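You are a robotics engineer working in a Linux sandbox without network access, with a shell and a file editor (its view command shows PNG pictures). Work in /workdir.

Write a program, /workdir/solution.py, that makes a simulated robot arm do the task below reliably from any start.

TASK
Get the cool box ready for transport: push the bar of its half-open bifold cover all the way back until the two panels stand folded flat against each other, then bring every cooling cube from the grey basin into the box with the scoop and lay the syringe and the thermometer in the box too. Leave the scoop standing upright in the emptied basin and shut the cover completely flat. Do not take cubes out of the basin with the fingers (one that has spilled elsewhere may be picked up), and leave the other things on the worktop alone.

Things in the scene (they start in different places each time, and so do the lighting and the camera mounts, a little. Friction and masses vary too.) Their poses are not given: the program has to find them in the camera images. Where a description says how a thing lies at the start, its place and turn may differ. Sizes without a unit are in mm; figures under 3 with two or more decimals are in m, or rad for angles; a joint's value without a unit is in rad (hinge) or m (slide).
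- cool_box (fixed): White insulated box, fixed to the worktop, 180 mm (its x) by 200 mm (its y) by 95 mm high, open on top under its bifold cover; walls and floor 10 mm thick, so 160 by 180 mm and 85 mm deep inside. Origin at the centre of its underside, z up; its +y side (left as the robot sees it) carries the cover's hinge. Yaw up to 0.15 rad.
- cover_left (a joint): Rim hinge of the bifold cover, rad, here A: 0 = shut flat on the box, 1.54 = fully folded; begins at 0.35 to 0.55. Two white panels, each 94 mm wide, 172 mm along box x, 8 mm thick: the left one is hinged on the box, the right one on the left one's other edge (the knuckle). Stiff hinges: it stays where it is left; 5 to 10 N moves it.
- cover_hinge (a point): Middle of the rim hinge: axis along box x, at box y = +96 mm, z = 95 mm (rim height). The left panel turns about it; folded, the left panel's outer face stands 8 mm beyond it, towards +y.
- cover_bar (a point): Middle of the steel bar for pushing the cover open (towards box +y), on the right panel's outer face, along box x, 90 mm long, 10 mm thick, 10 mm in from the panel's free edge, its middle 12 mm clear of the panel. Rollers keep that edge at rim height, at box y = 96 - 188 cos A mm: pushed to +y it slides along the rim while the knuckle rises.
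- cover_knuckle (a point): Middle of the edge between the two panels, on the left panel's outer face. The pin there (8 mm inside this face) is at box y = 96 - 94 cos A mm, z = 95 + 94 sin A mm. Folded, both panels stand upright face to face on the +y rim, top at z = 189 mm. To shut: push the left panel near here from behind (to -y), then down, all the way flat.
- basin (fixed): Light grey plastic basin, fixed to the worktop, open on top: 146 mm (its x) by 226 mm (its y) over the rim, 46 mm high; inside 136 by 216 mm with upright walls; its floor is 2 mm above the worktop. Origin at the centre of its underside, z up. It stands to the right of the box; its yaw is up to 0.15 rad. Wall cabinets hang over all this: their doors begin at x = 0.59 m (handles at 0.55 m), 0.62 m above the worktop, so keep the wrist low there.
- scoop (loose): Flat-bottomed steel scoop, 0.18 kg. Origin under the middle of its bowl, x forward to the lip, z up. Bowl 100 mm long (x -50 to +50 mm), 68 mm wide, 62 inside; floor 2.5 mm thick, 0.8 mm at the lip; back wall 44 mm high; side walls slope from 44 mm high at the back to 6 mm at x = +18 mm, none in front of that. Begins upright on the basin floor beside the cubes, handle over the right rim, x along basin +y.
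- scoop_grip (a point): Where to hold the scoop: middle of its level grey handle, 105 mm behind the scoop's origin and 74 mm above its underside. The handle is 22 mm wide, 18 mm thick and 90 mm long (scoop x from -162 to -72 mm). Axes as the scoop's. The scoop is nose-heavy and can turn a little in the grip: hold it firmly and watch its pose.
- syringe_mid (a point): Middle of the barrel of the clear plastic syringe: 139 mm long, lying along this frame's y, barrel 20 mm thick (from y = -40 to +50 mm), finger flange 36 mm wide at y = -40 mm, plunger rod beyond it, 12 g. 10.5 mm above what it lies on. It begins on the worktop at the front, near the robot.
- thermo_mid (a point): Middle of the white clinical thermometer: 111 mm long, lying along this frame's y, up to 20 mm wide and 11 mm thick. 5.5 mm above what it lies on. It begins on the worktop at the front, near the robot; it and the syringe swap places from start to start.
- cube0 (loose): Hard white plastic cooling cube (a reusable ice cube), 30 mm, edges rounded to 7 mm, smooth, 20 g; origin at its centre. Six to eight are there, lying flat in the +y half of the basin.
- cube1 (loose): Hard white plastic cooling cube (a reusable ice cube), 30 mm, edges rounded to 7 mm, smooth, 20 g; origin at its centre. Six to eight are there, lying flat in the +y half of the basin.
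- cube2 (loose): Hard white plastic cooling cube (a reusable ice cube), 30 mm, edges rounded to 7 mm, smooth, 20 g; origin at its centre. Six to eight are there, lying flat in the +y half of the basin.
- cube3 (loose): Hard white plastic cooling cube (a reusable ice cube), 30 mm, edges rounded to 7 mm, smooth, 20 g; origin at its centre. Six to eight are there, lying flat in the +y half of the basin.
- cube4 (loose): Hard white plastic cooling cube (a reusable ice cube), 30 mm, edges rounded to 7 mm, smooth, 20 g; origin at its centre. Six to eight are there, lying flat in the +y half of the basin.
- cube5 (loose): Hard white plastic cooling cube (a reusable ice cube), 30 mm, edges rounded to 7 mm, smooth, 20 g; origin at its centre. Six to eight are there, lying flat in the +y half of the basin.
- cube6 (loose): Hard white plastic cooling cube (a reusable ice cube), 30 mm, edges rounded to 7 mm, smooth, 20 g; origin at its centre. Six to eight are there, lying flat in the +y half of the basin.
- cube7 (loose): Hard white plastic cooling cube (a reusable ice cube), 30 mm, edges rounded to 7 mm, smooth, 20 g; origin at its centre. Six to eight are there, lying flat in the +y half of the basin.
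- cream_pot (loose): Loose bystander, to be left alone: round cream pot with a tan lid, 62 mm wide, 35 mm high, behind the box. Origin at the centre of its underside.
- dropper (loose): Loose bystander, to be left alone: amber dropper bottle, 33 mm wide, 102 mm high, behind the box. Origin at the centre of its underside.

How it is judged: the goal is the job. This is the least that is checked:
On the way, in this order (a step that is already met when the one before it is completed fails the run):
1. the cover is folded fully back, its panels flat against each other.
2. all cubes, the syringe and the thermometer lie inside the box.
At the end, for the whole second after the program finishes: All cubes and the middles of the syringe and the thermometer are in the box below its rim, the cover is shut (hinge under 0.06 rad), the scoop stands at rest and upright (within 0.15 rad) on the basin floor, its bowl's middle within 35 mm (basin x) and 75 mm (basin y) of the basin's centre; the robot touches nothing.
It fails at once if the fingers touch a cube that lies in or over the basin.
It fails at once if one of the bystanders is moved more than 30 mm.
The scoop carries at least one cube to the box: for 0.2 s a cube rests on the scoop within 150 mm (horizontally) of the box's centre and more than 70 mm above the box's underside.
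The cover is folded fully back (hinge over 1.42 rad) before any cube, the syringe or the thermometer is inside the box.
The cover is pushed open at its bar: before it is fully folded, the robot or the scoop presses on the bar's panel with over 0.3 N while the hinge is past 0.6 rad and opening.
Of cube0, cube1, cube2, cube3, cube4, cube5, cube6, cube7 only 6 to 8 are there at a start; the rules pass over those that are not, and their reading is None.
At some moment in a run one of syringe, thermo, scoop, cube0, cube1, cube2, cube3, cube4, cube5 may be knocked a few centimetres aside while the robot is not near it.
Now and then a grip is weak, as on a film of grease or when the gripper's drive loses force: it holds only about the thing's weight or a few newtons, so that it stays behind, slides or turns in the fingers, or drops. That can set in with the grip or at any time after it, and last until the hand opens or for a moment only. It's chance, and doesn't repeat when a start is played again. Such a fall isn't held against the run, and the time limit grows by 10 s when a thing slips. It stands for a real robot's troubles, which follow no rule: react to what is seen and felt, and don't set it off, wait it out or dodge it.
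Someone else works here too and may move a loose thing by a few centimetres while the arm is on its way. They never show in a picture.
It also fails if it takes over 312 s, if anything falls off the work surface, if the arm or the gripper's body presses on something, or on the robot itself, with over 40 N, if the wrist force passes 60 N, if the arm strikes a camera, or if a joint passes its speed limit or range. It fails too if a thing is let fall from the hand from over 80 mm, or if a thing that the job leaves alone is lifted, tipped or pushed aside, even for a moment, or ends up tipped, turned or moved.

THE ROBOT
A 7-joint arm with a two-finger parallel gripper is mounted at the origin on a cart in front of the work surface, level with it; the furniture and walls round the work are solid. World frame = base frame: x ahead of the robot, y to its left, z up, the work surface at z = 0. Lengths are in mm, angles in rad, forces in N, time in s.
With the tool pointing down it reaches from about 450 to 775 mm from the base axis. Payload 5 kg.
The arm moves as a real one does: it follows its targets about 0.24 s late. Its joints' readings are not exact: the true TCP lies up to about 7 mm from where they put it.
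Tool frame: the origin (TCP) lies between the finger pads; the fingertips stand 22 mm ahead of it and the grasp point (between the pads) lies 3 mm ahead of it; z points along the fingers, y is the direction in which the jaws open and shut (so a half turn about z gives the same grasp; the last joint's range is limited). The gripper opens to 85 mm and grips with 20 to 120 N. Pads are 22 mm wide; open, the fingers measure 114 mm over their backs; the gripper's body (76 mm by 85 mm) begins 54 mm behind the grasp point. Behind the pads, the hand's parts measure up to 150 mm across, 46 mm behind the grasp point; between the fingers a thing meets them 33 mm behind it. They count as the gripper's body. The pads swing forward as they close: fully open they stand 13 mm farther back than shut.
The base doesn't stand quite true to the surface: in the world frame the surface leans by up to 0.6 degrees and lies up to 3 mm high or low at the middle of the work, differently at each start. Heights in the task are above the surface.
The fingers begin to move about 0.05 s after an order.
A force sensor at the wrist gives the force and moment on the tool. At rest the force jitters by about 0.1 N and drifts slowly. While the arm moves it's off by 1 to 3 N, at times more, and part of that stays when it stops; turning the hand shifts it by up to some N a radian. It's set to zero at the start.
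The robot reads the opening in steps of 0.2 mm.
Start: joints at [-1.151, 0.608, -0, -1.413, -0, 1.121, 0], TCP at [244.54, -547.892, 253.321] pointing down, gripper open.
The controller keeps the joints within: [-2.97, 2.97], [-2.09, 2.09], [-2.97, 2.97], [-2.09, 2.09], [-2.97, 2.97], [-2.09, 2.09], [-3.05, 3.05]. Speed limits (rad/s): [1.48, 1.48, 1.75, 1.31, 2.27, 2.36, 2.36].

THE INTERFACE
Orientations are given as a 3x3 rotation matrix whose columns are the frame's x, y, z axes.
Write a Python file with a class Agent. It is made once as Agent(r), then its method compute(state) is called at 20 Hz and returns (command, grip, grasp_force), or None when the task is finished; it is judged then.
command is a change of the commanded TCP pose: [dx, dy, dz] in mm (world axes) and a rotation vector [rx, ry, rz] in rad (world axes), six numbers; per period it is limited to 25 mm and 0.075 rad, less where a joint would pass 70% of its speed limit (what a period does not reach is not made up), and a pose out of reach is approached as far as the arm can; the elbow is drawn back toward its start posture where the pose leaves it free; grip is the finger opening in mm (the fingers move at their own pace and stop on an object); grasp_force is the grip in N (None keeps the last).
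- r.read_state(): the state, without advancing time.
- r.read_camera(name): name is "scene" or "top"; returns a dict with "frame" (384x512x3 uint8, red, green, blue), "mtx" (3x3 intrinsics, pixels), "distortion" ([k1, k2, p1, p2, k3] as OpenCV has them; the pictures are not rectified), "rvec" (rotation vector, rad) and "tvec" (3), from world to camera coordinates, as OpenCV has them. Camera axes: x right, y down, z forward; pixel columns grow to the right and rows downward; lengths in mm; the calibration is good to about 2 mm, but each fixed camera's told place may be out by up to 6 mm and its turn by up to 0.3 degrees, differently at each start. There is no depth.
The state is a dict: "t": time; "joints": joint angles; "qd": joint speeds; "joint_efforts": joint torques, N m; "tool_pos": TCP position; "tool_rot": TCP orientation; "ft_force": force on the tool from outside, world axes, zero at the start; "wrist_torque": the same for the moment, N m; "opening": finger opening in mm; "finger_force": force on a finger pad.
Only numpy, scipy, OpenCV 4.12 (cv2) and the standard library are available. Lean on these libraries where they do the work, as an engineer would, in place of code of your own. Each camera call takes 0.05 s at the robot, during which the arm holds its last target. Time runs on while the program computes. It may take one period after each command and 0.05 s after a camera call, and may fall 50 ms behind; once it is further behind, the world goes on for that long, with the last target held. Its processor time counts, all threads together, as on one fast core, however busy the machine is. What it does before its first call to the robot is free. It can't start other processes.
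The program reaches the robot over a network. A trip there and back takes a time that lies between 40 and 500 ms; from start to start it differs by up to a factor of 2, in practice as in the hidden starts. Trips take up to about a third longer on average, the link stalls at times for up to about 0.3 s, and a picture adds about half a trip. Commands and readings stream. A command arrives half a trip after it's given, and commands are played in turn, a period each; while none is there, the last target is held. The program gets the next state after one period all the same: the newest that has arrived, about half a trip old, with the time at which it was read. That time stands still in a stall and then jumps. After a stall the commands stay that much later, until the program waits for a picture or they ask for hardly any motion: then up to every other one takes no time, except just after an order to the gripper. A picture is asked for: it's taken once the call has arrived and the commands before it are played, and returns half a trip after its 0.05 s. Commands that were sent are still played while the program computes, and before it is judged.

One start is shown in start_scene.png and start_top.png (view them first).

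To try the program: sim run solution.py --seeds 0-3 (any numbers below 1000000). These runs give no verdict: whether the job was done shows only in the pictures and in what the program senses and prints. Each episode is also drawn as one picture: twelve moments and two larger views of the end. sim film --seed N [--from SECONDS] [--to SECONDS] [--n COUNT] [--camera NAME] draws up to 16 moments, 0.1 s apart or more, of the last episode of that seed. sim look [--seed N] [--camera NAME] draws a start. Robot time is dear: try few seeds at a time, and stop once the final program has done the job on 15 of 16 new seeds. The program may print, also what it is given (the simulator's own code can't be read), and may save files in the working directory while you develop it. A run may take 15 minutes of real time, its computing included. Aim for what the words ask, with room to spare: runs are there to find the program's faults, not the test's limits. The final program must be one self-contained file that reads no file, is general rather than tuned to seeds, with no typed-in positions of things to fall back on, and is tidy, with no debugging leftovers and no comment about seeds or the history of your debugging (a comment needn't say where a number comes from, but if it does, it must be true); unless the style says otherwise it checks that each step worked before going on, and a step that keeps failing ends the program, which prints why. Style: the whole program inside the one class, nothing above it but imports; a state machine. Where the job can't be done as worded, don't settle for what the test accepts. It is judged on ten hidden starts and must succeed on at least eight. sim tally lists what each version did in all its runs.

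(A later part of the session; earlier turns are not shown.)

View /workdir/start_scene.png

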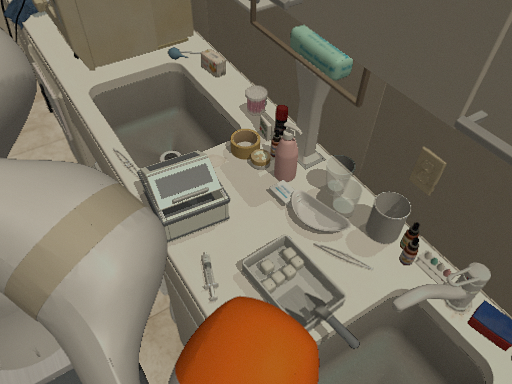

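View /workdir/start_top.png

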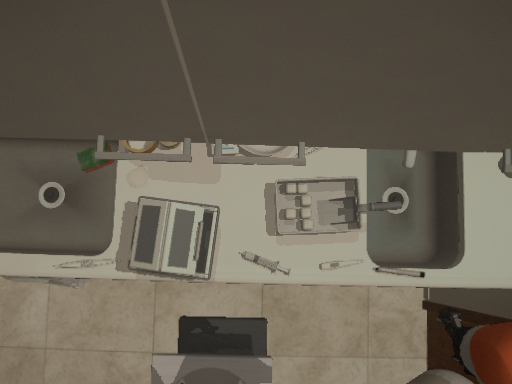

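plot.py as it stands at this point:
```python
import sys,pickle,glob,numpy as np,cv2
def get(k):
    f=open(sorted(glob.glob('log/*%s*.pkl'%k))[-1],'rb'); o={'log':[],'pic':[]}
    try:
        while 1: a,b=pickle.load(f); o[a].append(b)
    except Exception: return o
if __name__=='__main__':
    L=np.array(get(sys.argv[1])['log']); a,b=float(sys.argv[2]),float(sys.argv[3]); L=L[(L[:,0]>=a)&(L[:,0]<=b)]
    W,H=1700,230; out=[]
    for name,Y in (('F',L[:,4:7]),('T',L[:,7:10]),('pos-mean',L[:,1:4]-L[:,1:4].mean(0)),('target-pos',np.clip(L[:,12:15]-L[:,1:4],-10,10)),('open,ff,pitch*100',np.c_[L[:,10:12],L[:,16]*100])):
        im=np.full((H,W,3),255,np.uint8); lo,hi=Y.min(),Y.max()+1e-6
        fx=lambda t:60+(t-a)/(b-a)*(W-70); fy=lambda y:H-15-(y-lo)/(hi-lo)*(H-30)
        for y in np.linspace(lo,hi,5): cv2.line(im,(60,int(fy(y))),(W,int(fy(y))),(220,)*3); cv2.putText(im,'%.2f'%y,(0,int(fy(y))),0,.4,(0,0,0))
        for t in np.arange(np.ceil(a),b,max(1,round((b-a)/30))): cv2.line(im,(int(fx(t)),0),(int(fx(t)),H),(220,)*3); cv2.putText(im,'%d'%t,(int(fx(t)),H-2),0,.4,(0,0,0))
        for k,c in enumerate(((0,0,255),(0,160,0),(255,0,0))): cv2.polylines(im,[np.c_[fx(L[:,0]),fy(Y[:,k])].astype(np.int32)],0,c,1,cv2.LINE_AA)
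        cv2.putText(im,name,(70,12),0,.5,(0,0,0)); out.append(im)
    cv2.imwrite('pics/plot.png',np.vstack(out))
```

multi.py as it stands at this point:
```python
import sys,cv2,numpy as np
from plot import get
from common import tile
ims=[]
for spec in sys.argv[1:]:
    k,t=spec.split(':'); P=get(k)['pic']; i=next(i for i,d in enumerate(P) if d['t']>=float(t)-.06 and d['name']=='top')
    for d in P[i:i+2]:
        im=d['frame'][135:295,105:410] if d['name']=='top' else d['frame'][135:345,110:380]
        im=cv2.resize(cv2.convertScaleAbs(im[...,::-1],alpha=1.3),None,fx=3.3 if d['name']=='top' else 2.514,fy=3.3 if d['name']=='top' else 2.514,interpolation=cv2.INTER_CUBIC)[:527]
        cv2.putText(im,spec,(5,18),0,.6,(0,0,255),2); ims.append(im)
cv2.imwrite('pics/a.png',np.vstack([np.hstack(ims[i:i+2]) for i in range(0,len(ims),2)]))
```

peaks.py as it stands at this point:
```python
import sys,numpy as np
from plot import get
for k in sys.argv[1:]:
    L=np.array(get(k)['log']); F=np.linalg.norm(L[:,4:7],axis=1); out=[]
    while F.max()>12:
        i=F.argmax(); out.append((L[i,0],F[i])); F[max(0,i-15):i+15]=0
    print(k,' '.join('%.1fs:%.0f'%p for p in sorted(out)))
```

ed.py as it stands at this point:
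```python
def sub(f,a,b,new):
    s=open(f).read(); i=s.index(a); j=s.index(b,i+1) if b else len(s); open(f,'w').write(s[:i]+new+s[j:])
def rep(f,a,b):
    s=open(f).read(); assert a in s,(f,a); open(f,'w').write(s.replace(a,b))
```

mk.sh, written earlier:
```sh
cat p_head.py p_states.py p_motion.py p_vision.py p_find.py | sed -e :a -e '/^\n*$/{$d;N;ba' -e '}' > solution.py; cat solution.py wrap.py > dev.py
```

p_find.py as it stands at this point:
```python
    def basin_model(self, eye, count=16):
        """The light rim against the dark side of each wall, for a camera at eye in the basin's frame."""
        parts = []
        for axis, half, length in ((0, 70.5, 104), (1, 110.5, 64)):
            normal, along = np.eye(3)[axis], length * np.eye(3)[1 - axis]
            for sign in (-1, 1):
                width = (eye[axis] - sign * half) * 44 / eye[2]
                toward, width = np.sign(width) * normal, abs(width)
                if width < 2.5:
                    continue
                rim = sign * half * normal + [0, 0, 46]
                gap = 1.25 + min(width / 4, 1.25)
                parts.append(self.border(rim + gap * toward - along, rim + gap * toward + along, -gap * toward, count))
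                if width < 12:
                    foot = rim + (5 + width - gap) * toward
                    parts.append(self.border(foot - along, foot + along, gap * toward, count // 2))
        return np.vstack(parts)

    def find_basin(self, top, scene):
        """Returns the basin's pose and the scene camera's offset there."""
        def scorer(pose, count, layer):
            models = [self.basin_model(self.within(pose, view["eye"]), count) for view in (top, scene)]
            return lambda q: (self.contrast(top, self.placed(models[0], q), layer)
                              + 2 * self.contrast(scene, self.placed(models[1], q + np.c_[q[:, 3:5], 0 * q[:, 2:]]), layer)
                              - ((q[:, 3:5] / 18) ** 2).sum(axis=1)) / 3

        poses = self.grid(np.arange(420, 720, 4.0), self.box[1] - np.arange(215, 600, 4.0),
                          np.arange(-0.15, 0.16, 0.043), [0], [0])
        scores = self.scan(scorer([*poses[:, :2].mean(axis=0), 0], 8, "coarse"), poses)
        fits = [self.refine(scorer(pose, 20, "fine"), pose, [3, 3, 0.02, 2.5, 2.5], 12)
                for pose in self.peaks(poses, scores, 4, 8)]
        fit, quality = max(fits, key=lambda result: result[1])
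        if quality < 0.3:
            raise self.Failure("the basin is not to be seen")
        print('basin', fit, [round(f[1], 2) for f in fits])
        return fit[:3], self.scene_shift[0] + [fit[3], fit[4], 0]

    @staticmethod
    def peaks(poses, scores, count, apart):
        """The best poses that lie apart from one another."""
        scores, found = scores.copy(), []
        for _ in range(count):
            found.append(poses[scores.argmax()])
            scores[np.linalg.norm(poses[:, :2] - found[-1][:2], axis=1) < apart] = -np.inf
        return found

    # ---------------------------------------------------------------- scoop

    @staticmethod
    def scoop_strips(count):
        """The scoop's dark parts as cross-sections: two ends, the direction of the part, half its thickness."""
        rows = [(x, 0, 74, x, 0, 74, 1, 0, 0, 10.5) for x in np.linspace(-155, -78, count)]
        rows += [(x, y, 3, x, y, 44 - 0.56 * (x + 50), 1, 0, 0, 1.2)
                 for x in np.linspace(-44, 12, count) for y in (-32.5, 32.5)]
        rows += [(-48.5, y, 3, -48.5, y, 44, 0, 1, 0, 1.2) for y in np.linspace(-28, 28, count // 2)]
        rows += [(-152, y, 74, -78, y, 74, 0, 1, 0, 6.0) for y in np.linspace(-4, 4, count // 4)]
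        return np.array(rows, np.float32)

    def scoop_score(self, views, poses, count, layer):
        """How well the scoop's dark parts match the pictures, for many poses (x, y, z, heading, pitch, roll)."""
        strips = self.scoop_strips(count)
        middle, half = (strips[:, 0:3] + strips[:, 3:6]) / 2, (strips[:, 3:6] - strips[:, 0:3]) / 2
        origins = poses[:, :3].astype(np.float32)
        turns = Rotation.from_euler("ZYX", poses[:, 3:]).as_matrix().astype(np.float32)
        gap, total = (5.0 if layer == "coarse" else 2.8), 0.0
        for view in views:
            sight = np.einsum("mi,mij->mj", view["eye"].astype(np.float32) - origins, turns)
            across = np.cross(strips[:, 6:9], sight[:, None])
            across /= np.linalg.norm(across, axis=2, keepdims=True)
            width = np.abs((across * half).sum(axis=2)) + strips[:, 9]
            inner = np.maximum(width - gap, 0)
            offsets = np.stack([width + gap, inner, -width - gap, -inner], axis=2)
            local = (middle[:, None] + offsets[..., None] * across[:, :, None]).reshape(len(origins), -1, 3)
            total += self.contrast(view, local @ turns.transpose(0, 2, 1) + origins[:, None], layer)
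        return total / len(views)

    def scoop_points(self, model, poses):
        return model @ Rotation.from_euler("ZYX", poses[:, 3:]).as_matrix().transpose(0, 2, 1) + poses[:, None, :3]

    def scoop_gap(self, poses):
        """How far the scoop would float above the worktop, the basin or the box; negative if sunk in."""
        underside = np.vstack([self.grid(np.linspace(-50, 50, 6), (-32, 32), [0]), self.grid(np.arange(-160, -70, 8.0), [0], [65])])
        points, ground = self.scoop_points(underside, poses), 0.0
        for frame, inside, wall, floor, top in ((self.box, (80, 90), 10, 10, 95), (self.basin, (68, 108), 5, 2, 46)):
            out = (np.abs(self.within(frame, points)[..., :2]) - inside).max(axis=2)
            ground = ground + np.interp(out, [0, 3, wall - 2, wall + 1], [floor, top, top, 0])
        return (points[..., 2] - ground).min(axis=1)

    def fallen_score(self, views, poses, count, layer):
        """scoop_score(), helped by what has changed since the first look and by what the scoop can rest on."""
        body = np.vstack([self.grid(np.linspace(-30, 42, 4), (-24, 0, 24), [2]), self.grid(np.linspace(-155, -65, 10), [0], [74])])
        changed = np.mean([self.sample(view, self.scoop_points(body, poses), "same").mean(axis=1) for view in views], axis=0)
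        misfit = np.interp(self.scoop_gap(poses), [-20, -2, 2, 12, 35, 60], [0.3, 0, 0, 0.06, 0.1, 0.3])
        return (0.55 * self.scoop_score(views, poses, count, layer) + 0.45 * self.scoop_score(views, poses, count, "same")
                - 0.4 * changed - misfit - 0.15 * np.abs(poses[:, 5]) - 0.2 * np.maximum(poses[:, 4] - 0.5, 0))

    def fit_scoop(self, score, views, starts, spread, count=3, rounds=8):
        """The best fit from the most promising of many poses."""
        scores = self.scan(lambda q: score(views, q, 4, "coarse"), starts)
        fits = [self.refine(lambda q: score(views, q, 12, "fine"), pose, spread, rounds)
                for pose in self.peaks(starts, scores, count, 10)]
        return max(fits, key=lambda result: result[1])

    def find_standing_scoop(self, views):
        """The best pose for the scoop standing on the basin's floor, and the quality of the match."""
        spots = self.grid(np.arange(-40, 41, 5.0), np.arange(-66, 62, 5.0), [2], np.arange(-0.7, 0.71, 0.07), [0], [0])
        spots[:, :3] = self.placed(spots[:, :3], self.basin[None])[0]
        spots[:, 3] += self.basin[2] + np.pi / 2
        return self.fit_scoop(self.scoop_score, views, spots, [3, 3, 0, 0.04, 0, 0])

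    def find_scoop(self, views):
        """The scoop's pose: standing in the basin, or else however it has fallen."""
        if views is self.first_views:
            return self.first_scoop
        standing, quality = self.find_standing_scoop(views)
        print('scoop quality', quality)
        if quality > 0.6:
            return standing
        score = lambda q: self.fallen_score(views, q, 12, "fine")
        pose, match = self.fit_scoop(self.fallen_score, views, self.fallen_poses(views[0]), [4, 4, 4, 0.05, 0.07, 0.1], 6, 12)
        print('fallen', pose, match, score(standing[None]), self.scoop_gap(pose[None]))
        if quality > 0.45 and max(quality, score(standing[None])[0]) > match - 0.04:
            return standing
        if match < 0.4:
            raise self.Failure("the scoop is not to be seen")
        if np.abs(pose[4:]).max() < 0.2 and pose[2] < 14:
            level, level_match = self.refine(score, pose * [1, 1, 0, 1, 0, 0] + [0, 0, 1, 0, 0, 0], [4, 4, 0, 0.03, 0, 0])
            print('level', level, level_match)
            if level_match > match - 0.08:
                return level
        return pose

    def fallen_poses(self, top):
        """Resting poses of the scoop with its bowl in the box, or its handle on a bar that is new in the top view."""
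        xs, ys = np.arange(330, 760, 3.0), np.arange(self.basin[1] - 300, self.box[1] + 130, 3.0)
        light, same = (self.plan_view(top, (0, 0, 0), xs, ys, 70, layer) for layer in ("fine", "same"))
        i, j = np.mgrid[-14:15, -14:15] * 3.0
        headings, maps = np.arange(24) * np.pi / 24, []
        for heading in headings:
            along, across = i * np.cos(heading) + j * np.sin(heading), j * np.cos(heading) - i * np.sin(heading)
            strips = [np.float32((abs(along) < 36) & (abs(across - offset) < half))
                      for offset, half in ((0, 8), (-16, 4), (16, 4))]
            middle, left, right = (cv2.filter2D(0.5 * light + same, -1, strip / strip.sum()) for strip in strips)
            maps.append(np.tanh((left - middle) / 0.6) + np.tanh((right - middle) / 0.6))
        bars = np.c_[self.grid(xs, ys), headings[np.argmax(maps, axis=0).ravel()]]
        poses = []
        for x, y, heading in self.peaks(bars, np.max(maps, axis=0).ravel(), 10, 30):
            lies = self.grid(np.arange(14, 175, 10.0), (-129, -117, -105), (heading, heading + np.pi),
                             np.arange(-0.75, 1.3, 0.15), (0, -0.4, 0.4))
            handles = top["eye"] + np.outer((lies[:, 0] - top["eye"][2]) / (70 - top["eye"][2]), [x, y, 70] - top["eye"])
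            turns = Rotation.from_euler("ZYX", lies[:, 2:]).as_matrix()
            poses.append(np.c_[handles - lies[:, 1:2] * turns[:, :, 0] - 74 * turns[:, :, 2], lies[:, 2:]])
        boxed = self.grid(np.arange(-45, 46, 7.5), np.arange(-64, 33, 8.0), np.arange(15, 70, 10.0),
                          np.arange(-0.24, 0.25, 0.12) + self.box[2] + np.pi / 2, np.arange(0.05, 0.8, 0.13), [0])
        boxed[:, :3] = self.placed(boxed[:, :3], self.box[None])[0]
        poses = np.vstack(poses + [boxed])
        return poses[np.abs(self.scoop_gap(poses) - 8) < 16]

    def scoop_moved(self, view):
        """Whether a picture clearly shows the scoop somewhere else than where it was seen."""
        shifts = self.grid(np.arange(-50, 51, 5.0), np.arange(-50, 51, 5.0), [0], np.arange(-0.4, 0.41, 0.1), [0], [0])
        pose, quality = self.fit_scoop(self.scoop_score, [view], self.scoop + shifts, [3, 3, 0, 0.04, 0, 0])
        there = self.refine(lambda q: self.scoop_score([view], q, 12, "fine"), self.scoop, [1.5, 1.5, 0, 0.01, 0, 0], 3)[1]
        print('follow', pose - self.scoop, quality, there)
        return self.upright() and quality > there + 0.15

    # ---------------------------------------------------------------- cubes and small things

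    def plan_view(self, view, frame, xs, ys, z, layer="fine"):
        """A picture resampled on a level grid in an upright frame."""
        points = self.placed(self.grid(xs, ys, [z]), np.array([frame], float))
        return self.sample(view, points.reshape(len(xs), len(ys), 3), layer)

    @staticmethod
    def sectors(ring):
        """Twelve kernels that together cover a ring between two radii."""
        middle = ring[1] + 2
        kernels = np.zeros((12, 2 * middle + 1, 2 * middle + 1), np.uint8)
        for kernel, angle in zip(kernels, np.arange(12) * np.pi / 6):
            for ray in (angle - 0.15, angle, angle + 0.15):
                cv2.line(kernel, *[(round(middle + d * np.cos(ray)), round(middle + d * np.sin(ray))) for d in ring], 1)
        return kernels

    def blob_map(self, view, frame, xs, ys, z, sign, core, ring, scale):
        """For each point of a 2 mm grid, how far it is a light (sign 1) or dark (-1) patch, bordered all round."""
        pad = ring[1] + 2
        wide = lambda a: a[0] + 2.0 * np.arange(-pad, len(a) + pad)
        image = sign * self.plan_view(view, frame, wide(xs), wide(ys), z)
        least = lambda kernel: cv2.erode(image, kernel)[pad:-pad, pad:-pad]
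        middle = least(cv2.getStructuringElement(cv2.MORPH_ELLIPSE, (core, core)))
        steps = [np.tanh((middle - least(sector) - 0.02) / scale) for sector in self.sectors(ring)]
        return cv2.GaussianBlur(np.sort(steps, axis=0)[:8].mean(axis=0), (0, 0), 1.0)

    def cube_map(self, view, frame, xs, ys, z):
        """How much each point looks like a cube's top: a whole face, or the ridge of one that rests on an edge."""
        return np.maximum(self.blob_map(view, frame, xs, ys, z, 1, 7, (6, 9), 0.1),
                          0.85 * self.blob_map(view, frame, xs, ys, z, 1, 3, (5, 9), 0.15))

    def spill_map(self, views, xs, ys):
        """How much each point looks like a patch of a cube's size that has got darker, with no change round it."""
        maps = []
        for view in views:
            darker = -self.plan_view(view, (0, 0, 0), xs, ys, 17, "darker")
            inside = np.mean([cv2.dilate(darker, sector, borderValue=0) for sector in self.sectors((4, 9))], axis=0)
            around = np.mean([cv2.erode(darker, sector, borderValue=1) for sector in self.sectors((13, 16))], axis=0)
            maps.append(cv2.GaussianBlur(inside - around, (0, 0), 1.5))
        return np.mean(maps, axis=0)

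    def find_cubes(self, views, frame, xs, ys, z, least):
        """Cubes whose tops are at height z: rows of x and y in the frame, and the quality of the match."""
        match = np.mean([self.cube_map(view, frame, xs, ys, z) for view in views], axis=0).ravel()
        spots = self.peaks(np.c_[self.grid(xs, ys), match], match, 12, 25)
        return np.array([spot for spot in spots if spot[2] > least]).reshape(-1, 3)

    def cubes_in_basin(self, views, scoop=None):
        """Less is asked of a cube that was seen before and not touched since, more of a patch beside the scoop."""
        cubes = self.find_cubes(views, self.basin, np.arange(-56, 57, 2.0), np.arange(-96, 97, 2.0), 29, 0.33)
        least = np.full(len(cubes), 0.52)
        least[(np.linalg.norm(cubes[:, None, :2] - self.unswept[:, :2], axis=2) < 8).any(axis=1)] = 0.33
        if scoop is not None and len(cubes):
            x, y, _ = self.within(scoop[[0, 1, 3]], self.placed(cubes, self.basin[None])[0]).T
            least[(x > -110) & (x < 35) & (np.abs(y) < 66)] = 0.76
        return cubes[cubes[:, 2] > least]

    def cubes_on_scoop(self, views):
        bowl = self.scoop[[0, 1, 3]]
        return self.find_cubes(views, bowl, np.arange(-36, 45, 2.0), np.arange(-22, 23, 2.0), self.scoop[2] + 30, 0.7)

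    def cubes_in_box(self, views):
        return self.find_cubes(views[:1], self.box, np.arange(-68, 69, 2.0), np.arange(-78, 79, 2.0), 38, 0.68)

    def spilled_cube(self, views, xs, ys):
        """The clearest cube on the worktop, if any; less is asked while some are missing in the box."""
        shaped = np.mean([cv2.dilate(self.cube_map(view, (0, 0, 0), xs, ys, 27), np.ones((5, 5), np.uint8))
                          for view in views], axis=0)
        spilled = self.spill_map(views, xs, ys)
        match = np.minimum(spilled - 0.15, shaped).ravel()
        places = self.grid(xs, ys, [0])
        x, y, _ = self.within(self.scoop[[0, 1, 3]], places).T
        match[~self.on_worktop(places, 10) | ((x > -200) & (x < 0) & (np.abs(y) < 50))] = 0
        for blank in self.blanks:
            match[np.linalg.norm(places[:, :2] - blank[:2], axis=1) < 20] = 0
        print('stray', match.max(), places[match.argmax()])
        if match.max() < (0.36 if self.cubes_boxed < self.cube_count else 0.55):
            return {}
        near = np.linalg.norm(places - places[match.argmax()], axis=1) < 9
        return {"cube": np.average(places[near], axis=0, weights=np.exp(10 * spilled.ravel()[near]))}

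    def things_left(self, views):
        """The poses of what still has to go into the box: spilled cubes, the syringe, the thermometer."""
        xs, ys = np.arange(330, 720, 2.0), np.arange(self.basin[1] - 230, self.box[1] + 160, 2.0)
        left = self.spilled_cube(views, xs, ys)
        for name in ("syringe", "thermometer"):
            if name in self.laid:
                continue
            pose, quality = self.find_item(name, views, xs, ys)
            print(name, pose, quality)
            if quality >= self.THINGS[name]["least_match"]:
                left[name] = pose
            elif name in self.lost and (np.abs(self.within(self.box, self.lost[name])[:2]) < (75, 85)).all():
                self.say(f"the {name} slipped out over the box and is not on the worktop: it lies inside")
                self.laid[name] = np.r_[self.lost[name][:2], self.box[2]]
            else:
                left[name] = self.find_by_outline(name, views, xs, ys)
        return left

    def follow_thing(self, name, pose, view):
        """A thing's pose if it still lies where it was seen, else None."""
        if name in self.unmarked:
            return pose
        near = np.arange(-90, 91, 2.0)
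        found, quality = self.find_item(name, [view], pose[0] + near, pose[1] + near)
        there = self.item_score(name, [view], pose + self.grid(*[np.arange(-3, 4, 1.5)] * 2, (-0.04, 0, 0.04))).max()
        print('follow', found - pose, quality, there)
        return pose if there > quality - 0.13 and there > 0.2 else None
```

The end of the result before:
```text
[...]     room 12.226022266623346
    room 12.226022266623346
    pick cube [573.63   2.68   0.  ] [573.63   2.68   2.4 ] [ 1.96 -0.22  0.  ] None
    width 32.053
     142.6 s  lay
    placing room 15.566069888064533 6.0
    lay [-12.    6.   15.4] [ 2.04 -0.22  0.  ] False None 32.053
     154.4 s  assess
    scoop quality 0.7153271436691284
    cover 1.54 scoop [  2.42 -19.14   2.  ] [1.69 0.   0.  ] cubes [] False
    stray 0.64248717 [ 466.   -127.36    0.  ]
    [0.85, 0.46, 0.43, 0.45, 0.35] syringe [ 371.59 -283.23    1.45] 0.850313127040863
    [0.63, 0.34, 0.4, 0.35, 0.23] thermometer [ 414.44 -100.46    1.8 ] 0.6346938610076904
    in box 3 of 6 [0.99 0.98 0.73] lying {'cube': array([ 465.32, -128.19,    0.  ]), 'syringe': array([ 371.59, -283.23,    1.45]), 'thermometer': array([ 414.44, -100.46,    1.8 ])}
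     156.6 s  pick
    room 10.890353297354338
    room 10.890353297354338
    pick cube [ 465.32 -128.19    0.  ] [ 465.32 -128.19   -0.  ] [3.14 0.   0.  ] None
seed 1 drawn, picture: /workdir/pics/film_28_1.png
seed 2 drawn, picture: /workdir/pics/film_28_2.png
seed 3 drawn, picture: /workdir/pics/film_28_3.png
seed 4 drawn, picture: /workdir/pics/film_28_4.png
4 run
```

```bash
cd /workdir; export OMP_NUM_THREADS=1; python3 plot.py 1971 155 176; python3 multi.py 1971:156.6 1968:106.3 1968:81.1; cp pics/a.png pics/b.png; python3 peaks.py 1970 1968 1967 1971; python3 - <<'E'
from plot import get
import numpy as np
np.set_printoptions(suppress=True,precision=2,linewidth=200)
L=np.array(get('1971')['log']); print(L[L[:,0]>172.5][::3][:,[0,1,2,3,4,5,6,10,11,12,13,14,15,16,17,18,19,20,21,22,23]])
E
```

View /workdir/pics/plot.png

View /workdir/pics/b.png

```text
1970 6.9s:20 12.0s:26 19.7s:21 27.5s:23 57.3s:17 81.9s:14 116.7s:21 136.1s:21 146.7s:17 162.3s:29 180.4s:33 204.8s:30
1968 7.8s:20 13.2s:25 21.2s:21 28.2s:24 70.6s:13 95.4s:29
1967 9.2s:20 15.5s:24 23.5s:21 31.5s:23 88.8s:16 160.9s:24 191.3s:27 216.7s:28
1971 8.7s:22 13.5s:26 21.7s:22 30.8s:24 63.6s:17 100.6s:16 174.7s:68
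[[ 172.55  474.53 -131.25   30.04    0.89   -0.17    0.01   55.91    0.    474.52 -131.23   29.09    3.14    0.     -0.27    0.79    0.01   -1.85   -0.01    0.51   -0.26]
 [ 172.7   474.53 -131.24   29.76    0.87   -0.11    0.09   55.91    0.    474.52 -131.23   28.81    3.14    0.     -0.27    0.79    0.01   -1.85   -0.01    0.51   -0.26]
 [ 172.85  474.54 -131.23   29.48    0.68   -0.2    -0.03   55.91    0.    474.52 -131.23   28.53    3.14    0.     -0.27    0.79    0.     -1.85   -0.01    0.51   -0.26]
 [ 173.    474.55 -131.23   29.2     0.63    0.01   -0.14   55.91    0.    474.52 -131.23   28.25    3.14    0.     -0.27    0.79    0.     -1.85   -0.01    0.51   -0.26]
 [ 173.15  474.53 -131.24   28.92    0.89    0.01   -0.02   55.91    0.    474.52 -131.23   27.97    3.14    0.     -0.27    0.79    0.     -1.85   -0.01    0.51   -0.26]
 [ 173.3   474.54 -131.23   28.64    0.44    0.17   -0.02   55.91    0.    474.52 -131.23   27.69    3.14    0.     -0.27    0.79    0.     -1.85   -0.01    0.51   -0.26]
 [ 173.45  474.54 -131.24   28.36    0.62    0.01   -0.14   55.91    0.    474.52 -131.23   27.41    3.14    0.     -0.27    0.79    0.     -1.85   -0.01    0.51   -0.26]
 [ 173.6   474.54 -131.23   28.08    0.7     0.15   -0.28   55.91    0.    474.52 -131.23   27.13    3.14    0.     -0.27    0.79    0.     -1.85   -0.01    0.51   -0.27]
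 [ 173.75  474.54 -131.23   27.81    0.75    0.19   -0.2    55.91    0.    474.52 -131.23   26.86    3.14    0.     -0.27    0.79    0.     -1.84   -0.01    0.51   -0.27]
 [ 173.9   474.54 -131.23   27.52    0.92    0.23   -0.54   55.91    0.    474.52 -131.23   26.57    3.14    0.     -0.27    0.79    0.     -1.84   -0.01    0.5    -0.27]
 [ 174.05  474.54 -131.24   27.25    0.67    0.2    -0.25   55.91    0.    474.52 -131.23   26.3     3.14    0.     -0.27    0.79    0.     -1.84   -0.      0.5    -0.27]
 [ 174.2   474.55 -131.24   26.97    0.51    0.6    -0.11   55.91    0.    474.52 -131.23   26.22    3.14    0.     -0.27    0.79    0.     -1.84   -0.      0.5    -0.27]
 [ 174.35  474.54 -131.24   26.69    0.59    0.27   -0.23   55.91    0.    474.52 -131.23   26.22    3.14    0.     -0.27    0.79    0.     -1.84   -0.      0.5    -0.27]
 [ 174.5   474.51 -131.25   26.43    1.12   -0.06   -0.17   55.91    0.    474.52 -131.23   26.22    3.14    0.     -0.27    0.79    0.     -1.84   -0.      0.5    -0.27]
 [ 174.65  474.55 -131.24   26.33    0.69    0.27   -0.23   48.92    0.    474.52 -131.23   26.22    3.14    0.     -0.27    0.79    0.     -1.84   -0.      0.5    -0.27]]
```

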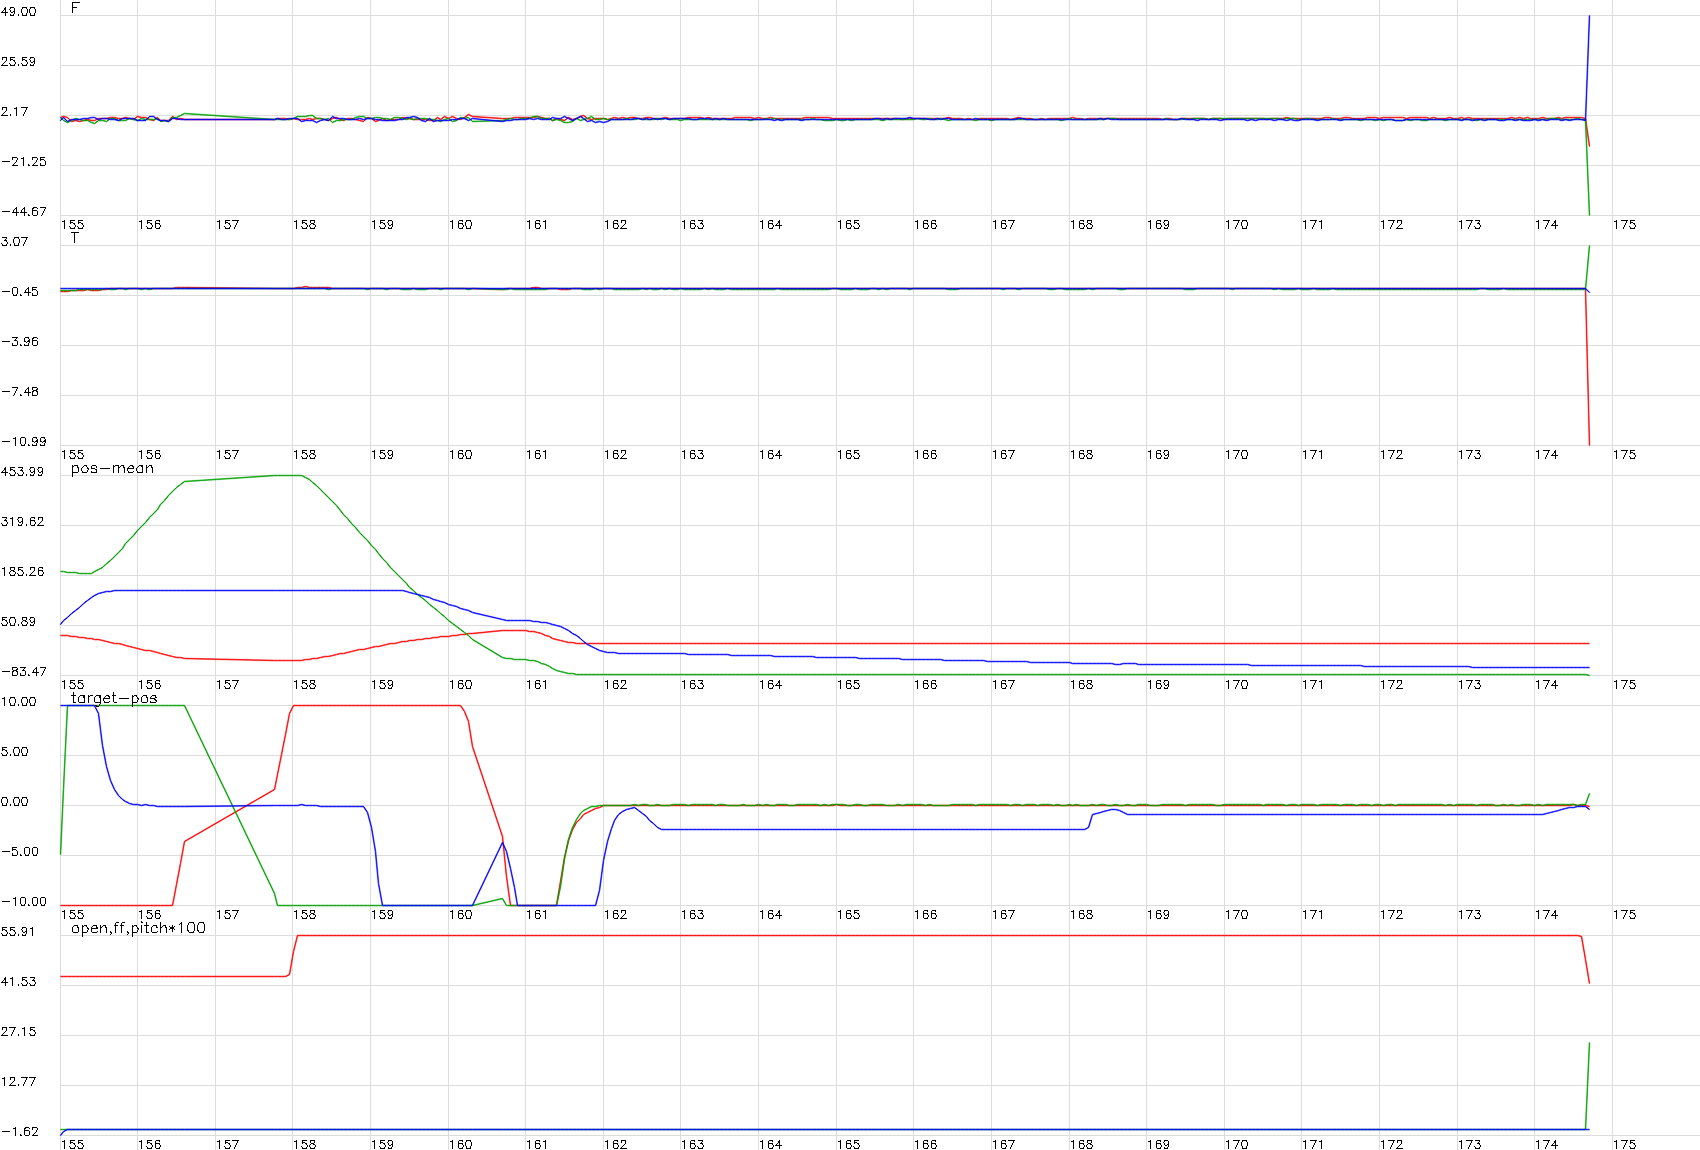

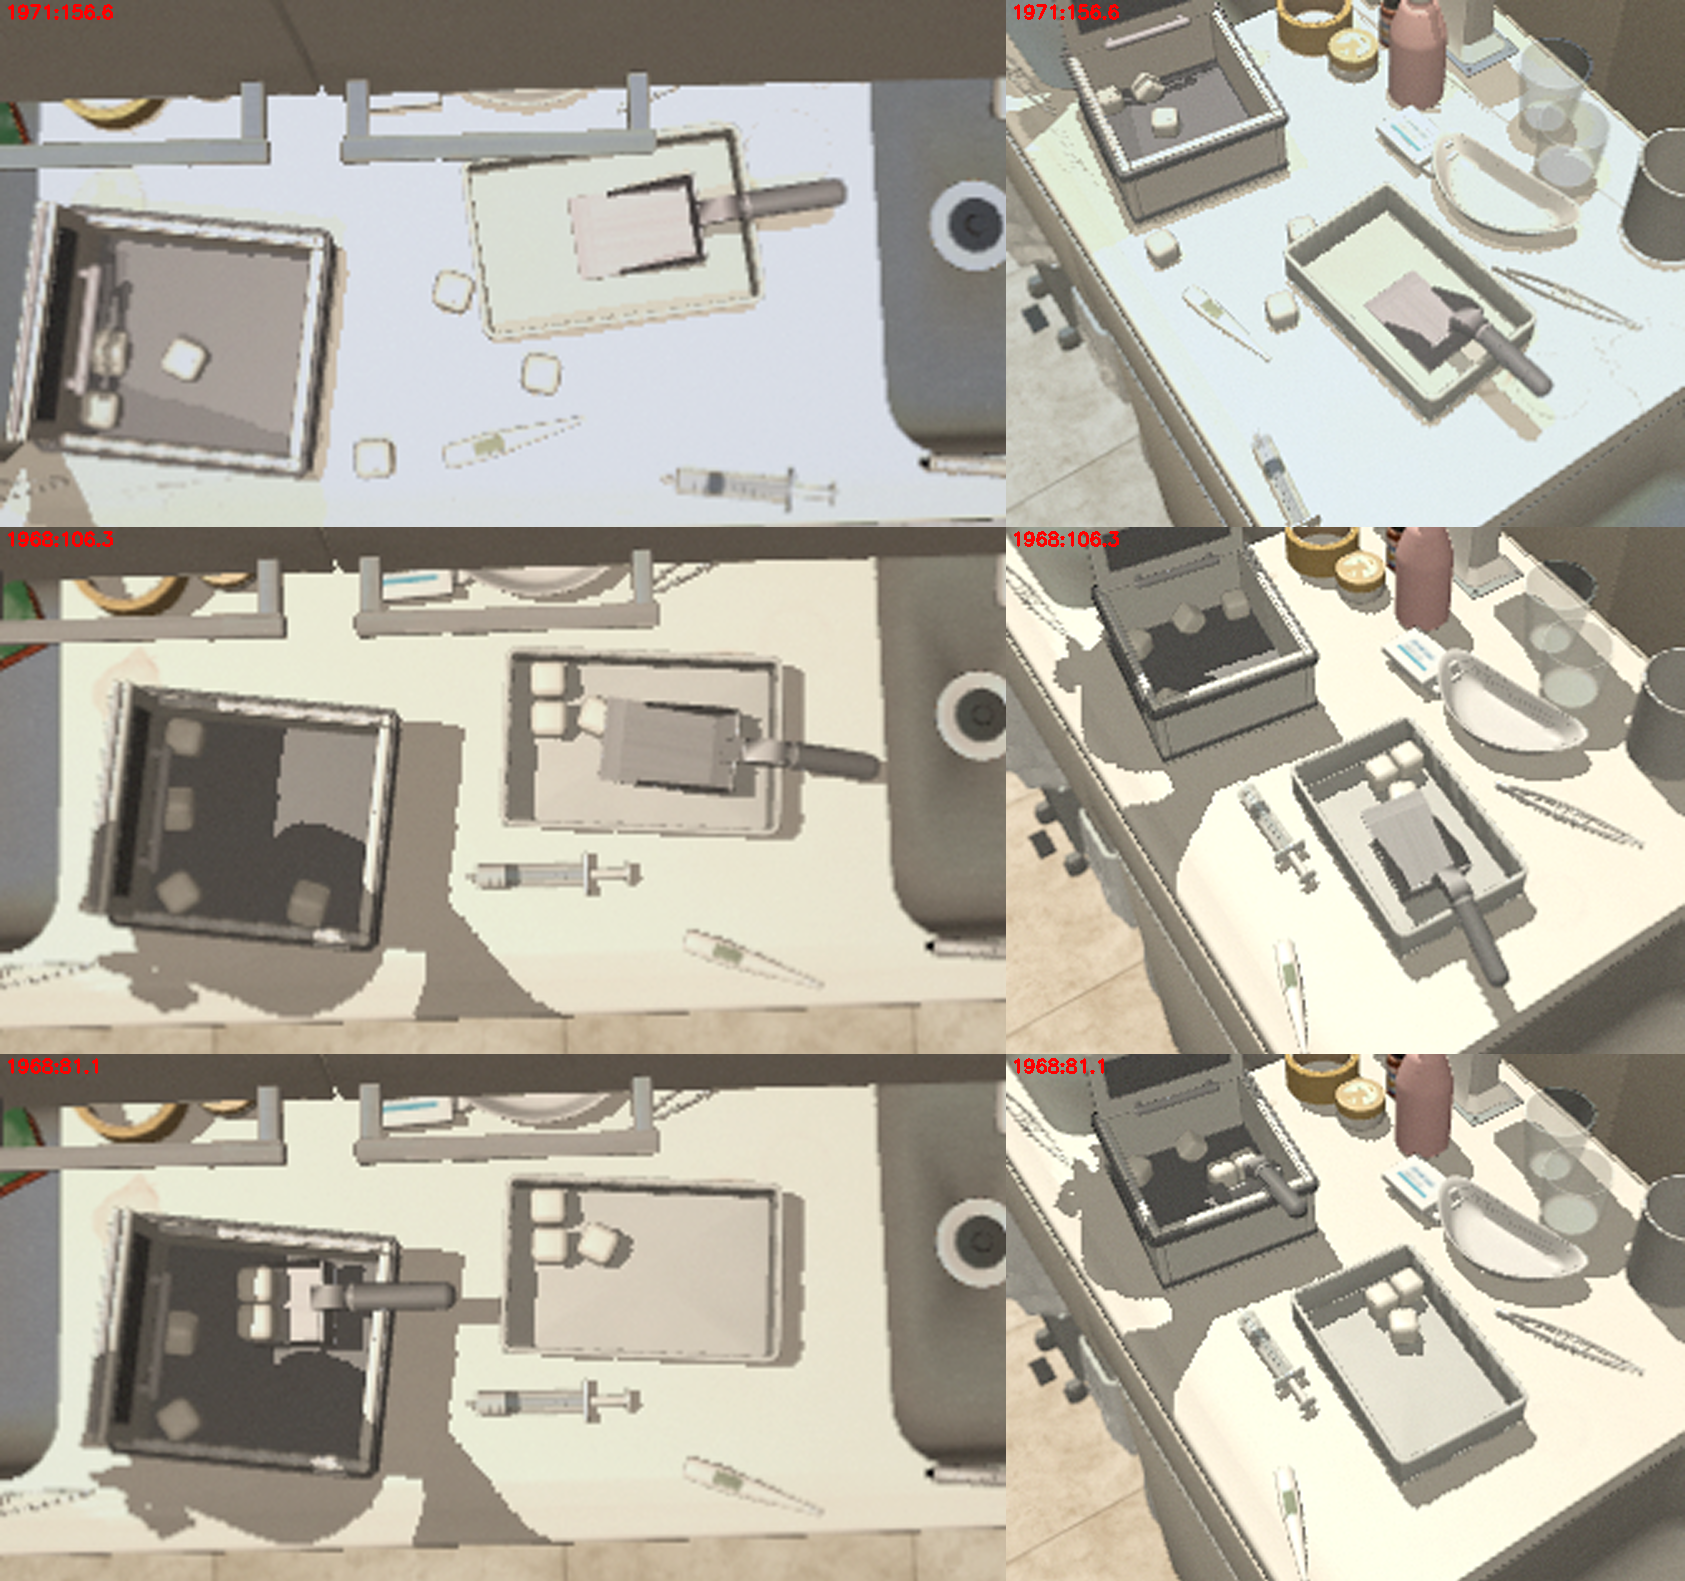

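```bash
cd /workdir; export OMP_NUM_THREADS=1; python3 - <<'E'
from ed import *
rep('p_find.py','''        misfit = np.interp''','''        lip = self.scoop_points(np.vstack([self.border((50, -27, 0), (50, 27, 0), [3, 0, 0], 6)] + [
            self.border((22, y, 0), (46, y, 0), [0, y / 11, 0], 3) for y in (-34, 34)]), poses)
        end = self.scoop_points(self.border((-164, -4, 74), (-164, 4, 74), [-6, 0, 0], 3), poses)
        tips = np.mean([np.abs(self.contrast(view, lip, layer)) + self.contrast(view, lip, "same")
                        + self.contrast(view, end, layer) + self.contrast(view, end, "same") for view in views], axis=0)
        misfit = np.interp''')
rep('p_find.py',"- 0.4 * changed - misfit","+ 0.1 * tips - 0.4 * changed - misfit")
rep('p_find.py',"[4, 4, 4, 0.05, 0.07, 0.1], 6, 12)","[4, 4, 4, 0.05, 0.07, 0.08], 10, 10)")
E
sh mk.sh; python3 t8.py 1968:106.3 1968:81.1 1758:69.3 1756:64.5 1967:100.9 1761:106.5 1761:69.8 1757:70.9
```

View /workdir/pics/a.png

```text
1968:106.3
scoop quality 0.5686275362968445
fallen [ 561.73 -244.31   22.1     1.34    0.31   -0.02] 0.9222611097989056 [0.66] [4.21]
[ 561.73 -244.31   22.1     1.34    0.31   -0.02] 13.4
scoop grasp [-95.   74.    0.2  60. ] 54.47899977516653
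[ 1.35  0.11 -0.02]
1968:81.1
scoop quality 0.41100358963012695
fallen [548.13 107.91  33.52   1.55   0.    -0.  ] 0.7288573954406764 [0.] [3.54]
[548.13 107.91  33.52   1.55   0.    -0.  ] 13.7
scoop grasp [-128.   74.    0.   80.] 6.536549374573369
[ 1.55  0.   -0.  ]
1758:69.3
scoop quality 0.40840643644332886
fallen [552.41  93.68  18.36   1.55   0.13   0.02] 0.7809669555277058 [-0.05] [-0.09]
[552.41  93.68  18.36   1.55   0.13   0.02] 11.9
scoop grasp [-138.   74.    0.   60.] 15.831688536492436
[1.55 0.13 0.02]
1756:64.5
scoop quality 0.33106690645217896
fallen [ 547.39 -104.18   27.83    1.58   -0.48    0.02] 0.9591904900464158 [0.33] [2.37]
[ 547.39 -104.18   27.83    1.58   -0.48    0.02] 12.3
scoop grasp [-95.   74.   -0.4  44. ] 8.941226952249785
[ 1.59 -0.08  0.01]
1967:100.9
scoop quality 0.27102118730545044
fallen [475.92 117.82  53.89   1.69  -0.18  -0.  ] 1.0828885300698767 [0.05] [8.53]
[475.92 117.82  53.89   1.69  -0.18  -0.  ] 12.9
scoop grasp [-95.   87.   -0.2  60. ] 7.139577538195539
[ 1.69  0.02 -0.  ]
1761:106.5
scoop quality 0.5015640258789062
fallen [ 548.94 -147.17   18.87    1.64   -0.09    0.03] 0.9443659203431193 [0.91] [8.7]
[ 551.4  -151.52    2.      1.64    0.      0.  ] 12.0
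scoop grasp [-95.  74.   0.  80.] 10.999999999999986
[1.64 0.   0.  ]
1761:69.8
scoop quality 0.2552330791950226
fallen [564.14 -32.67   6.45   1.57  -0.03   0.01] 1.177188788743076 [-0.2] [4.62]
level [565.17 -31.49   1.     1.57   0.     0.  ] 1.138148307800293
[565.17 -31.49   1.     1.57   0.     0.  ] 13.4
scoop grasp [-95.  74.   0.  80.] 10.0
[1.57 0.   0.  ]
1757:70.9
scoop quality 0.26777204871177673
fallen [500.9  -27.37   5.98   1.56  -0.12   0.05] 1.0476304314863973 [-0.08] [-1.7]
level [502.41 -27.24   1.     1.56   0.     0.  ] 1.0502007007598877
[502.41 -27.24   1.     1.56   0.     0.  ] 13.6
scoop grasp [-95.  74.   0.  80.] 30.22543300844808
[1.56 0.   0.  ]
```

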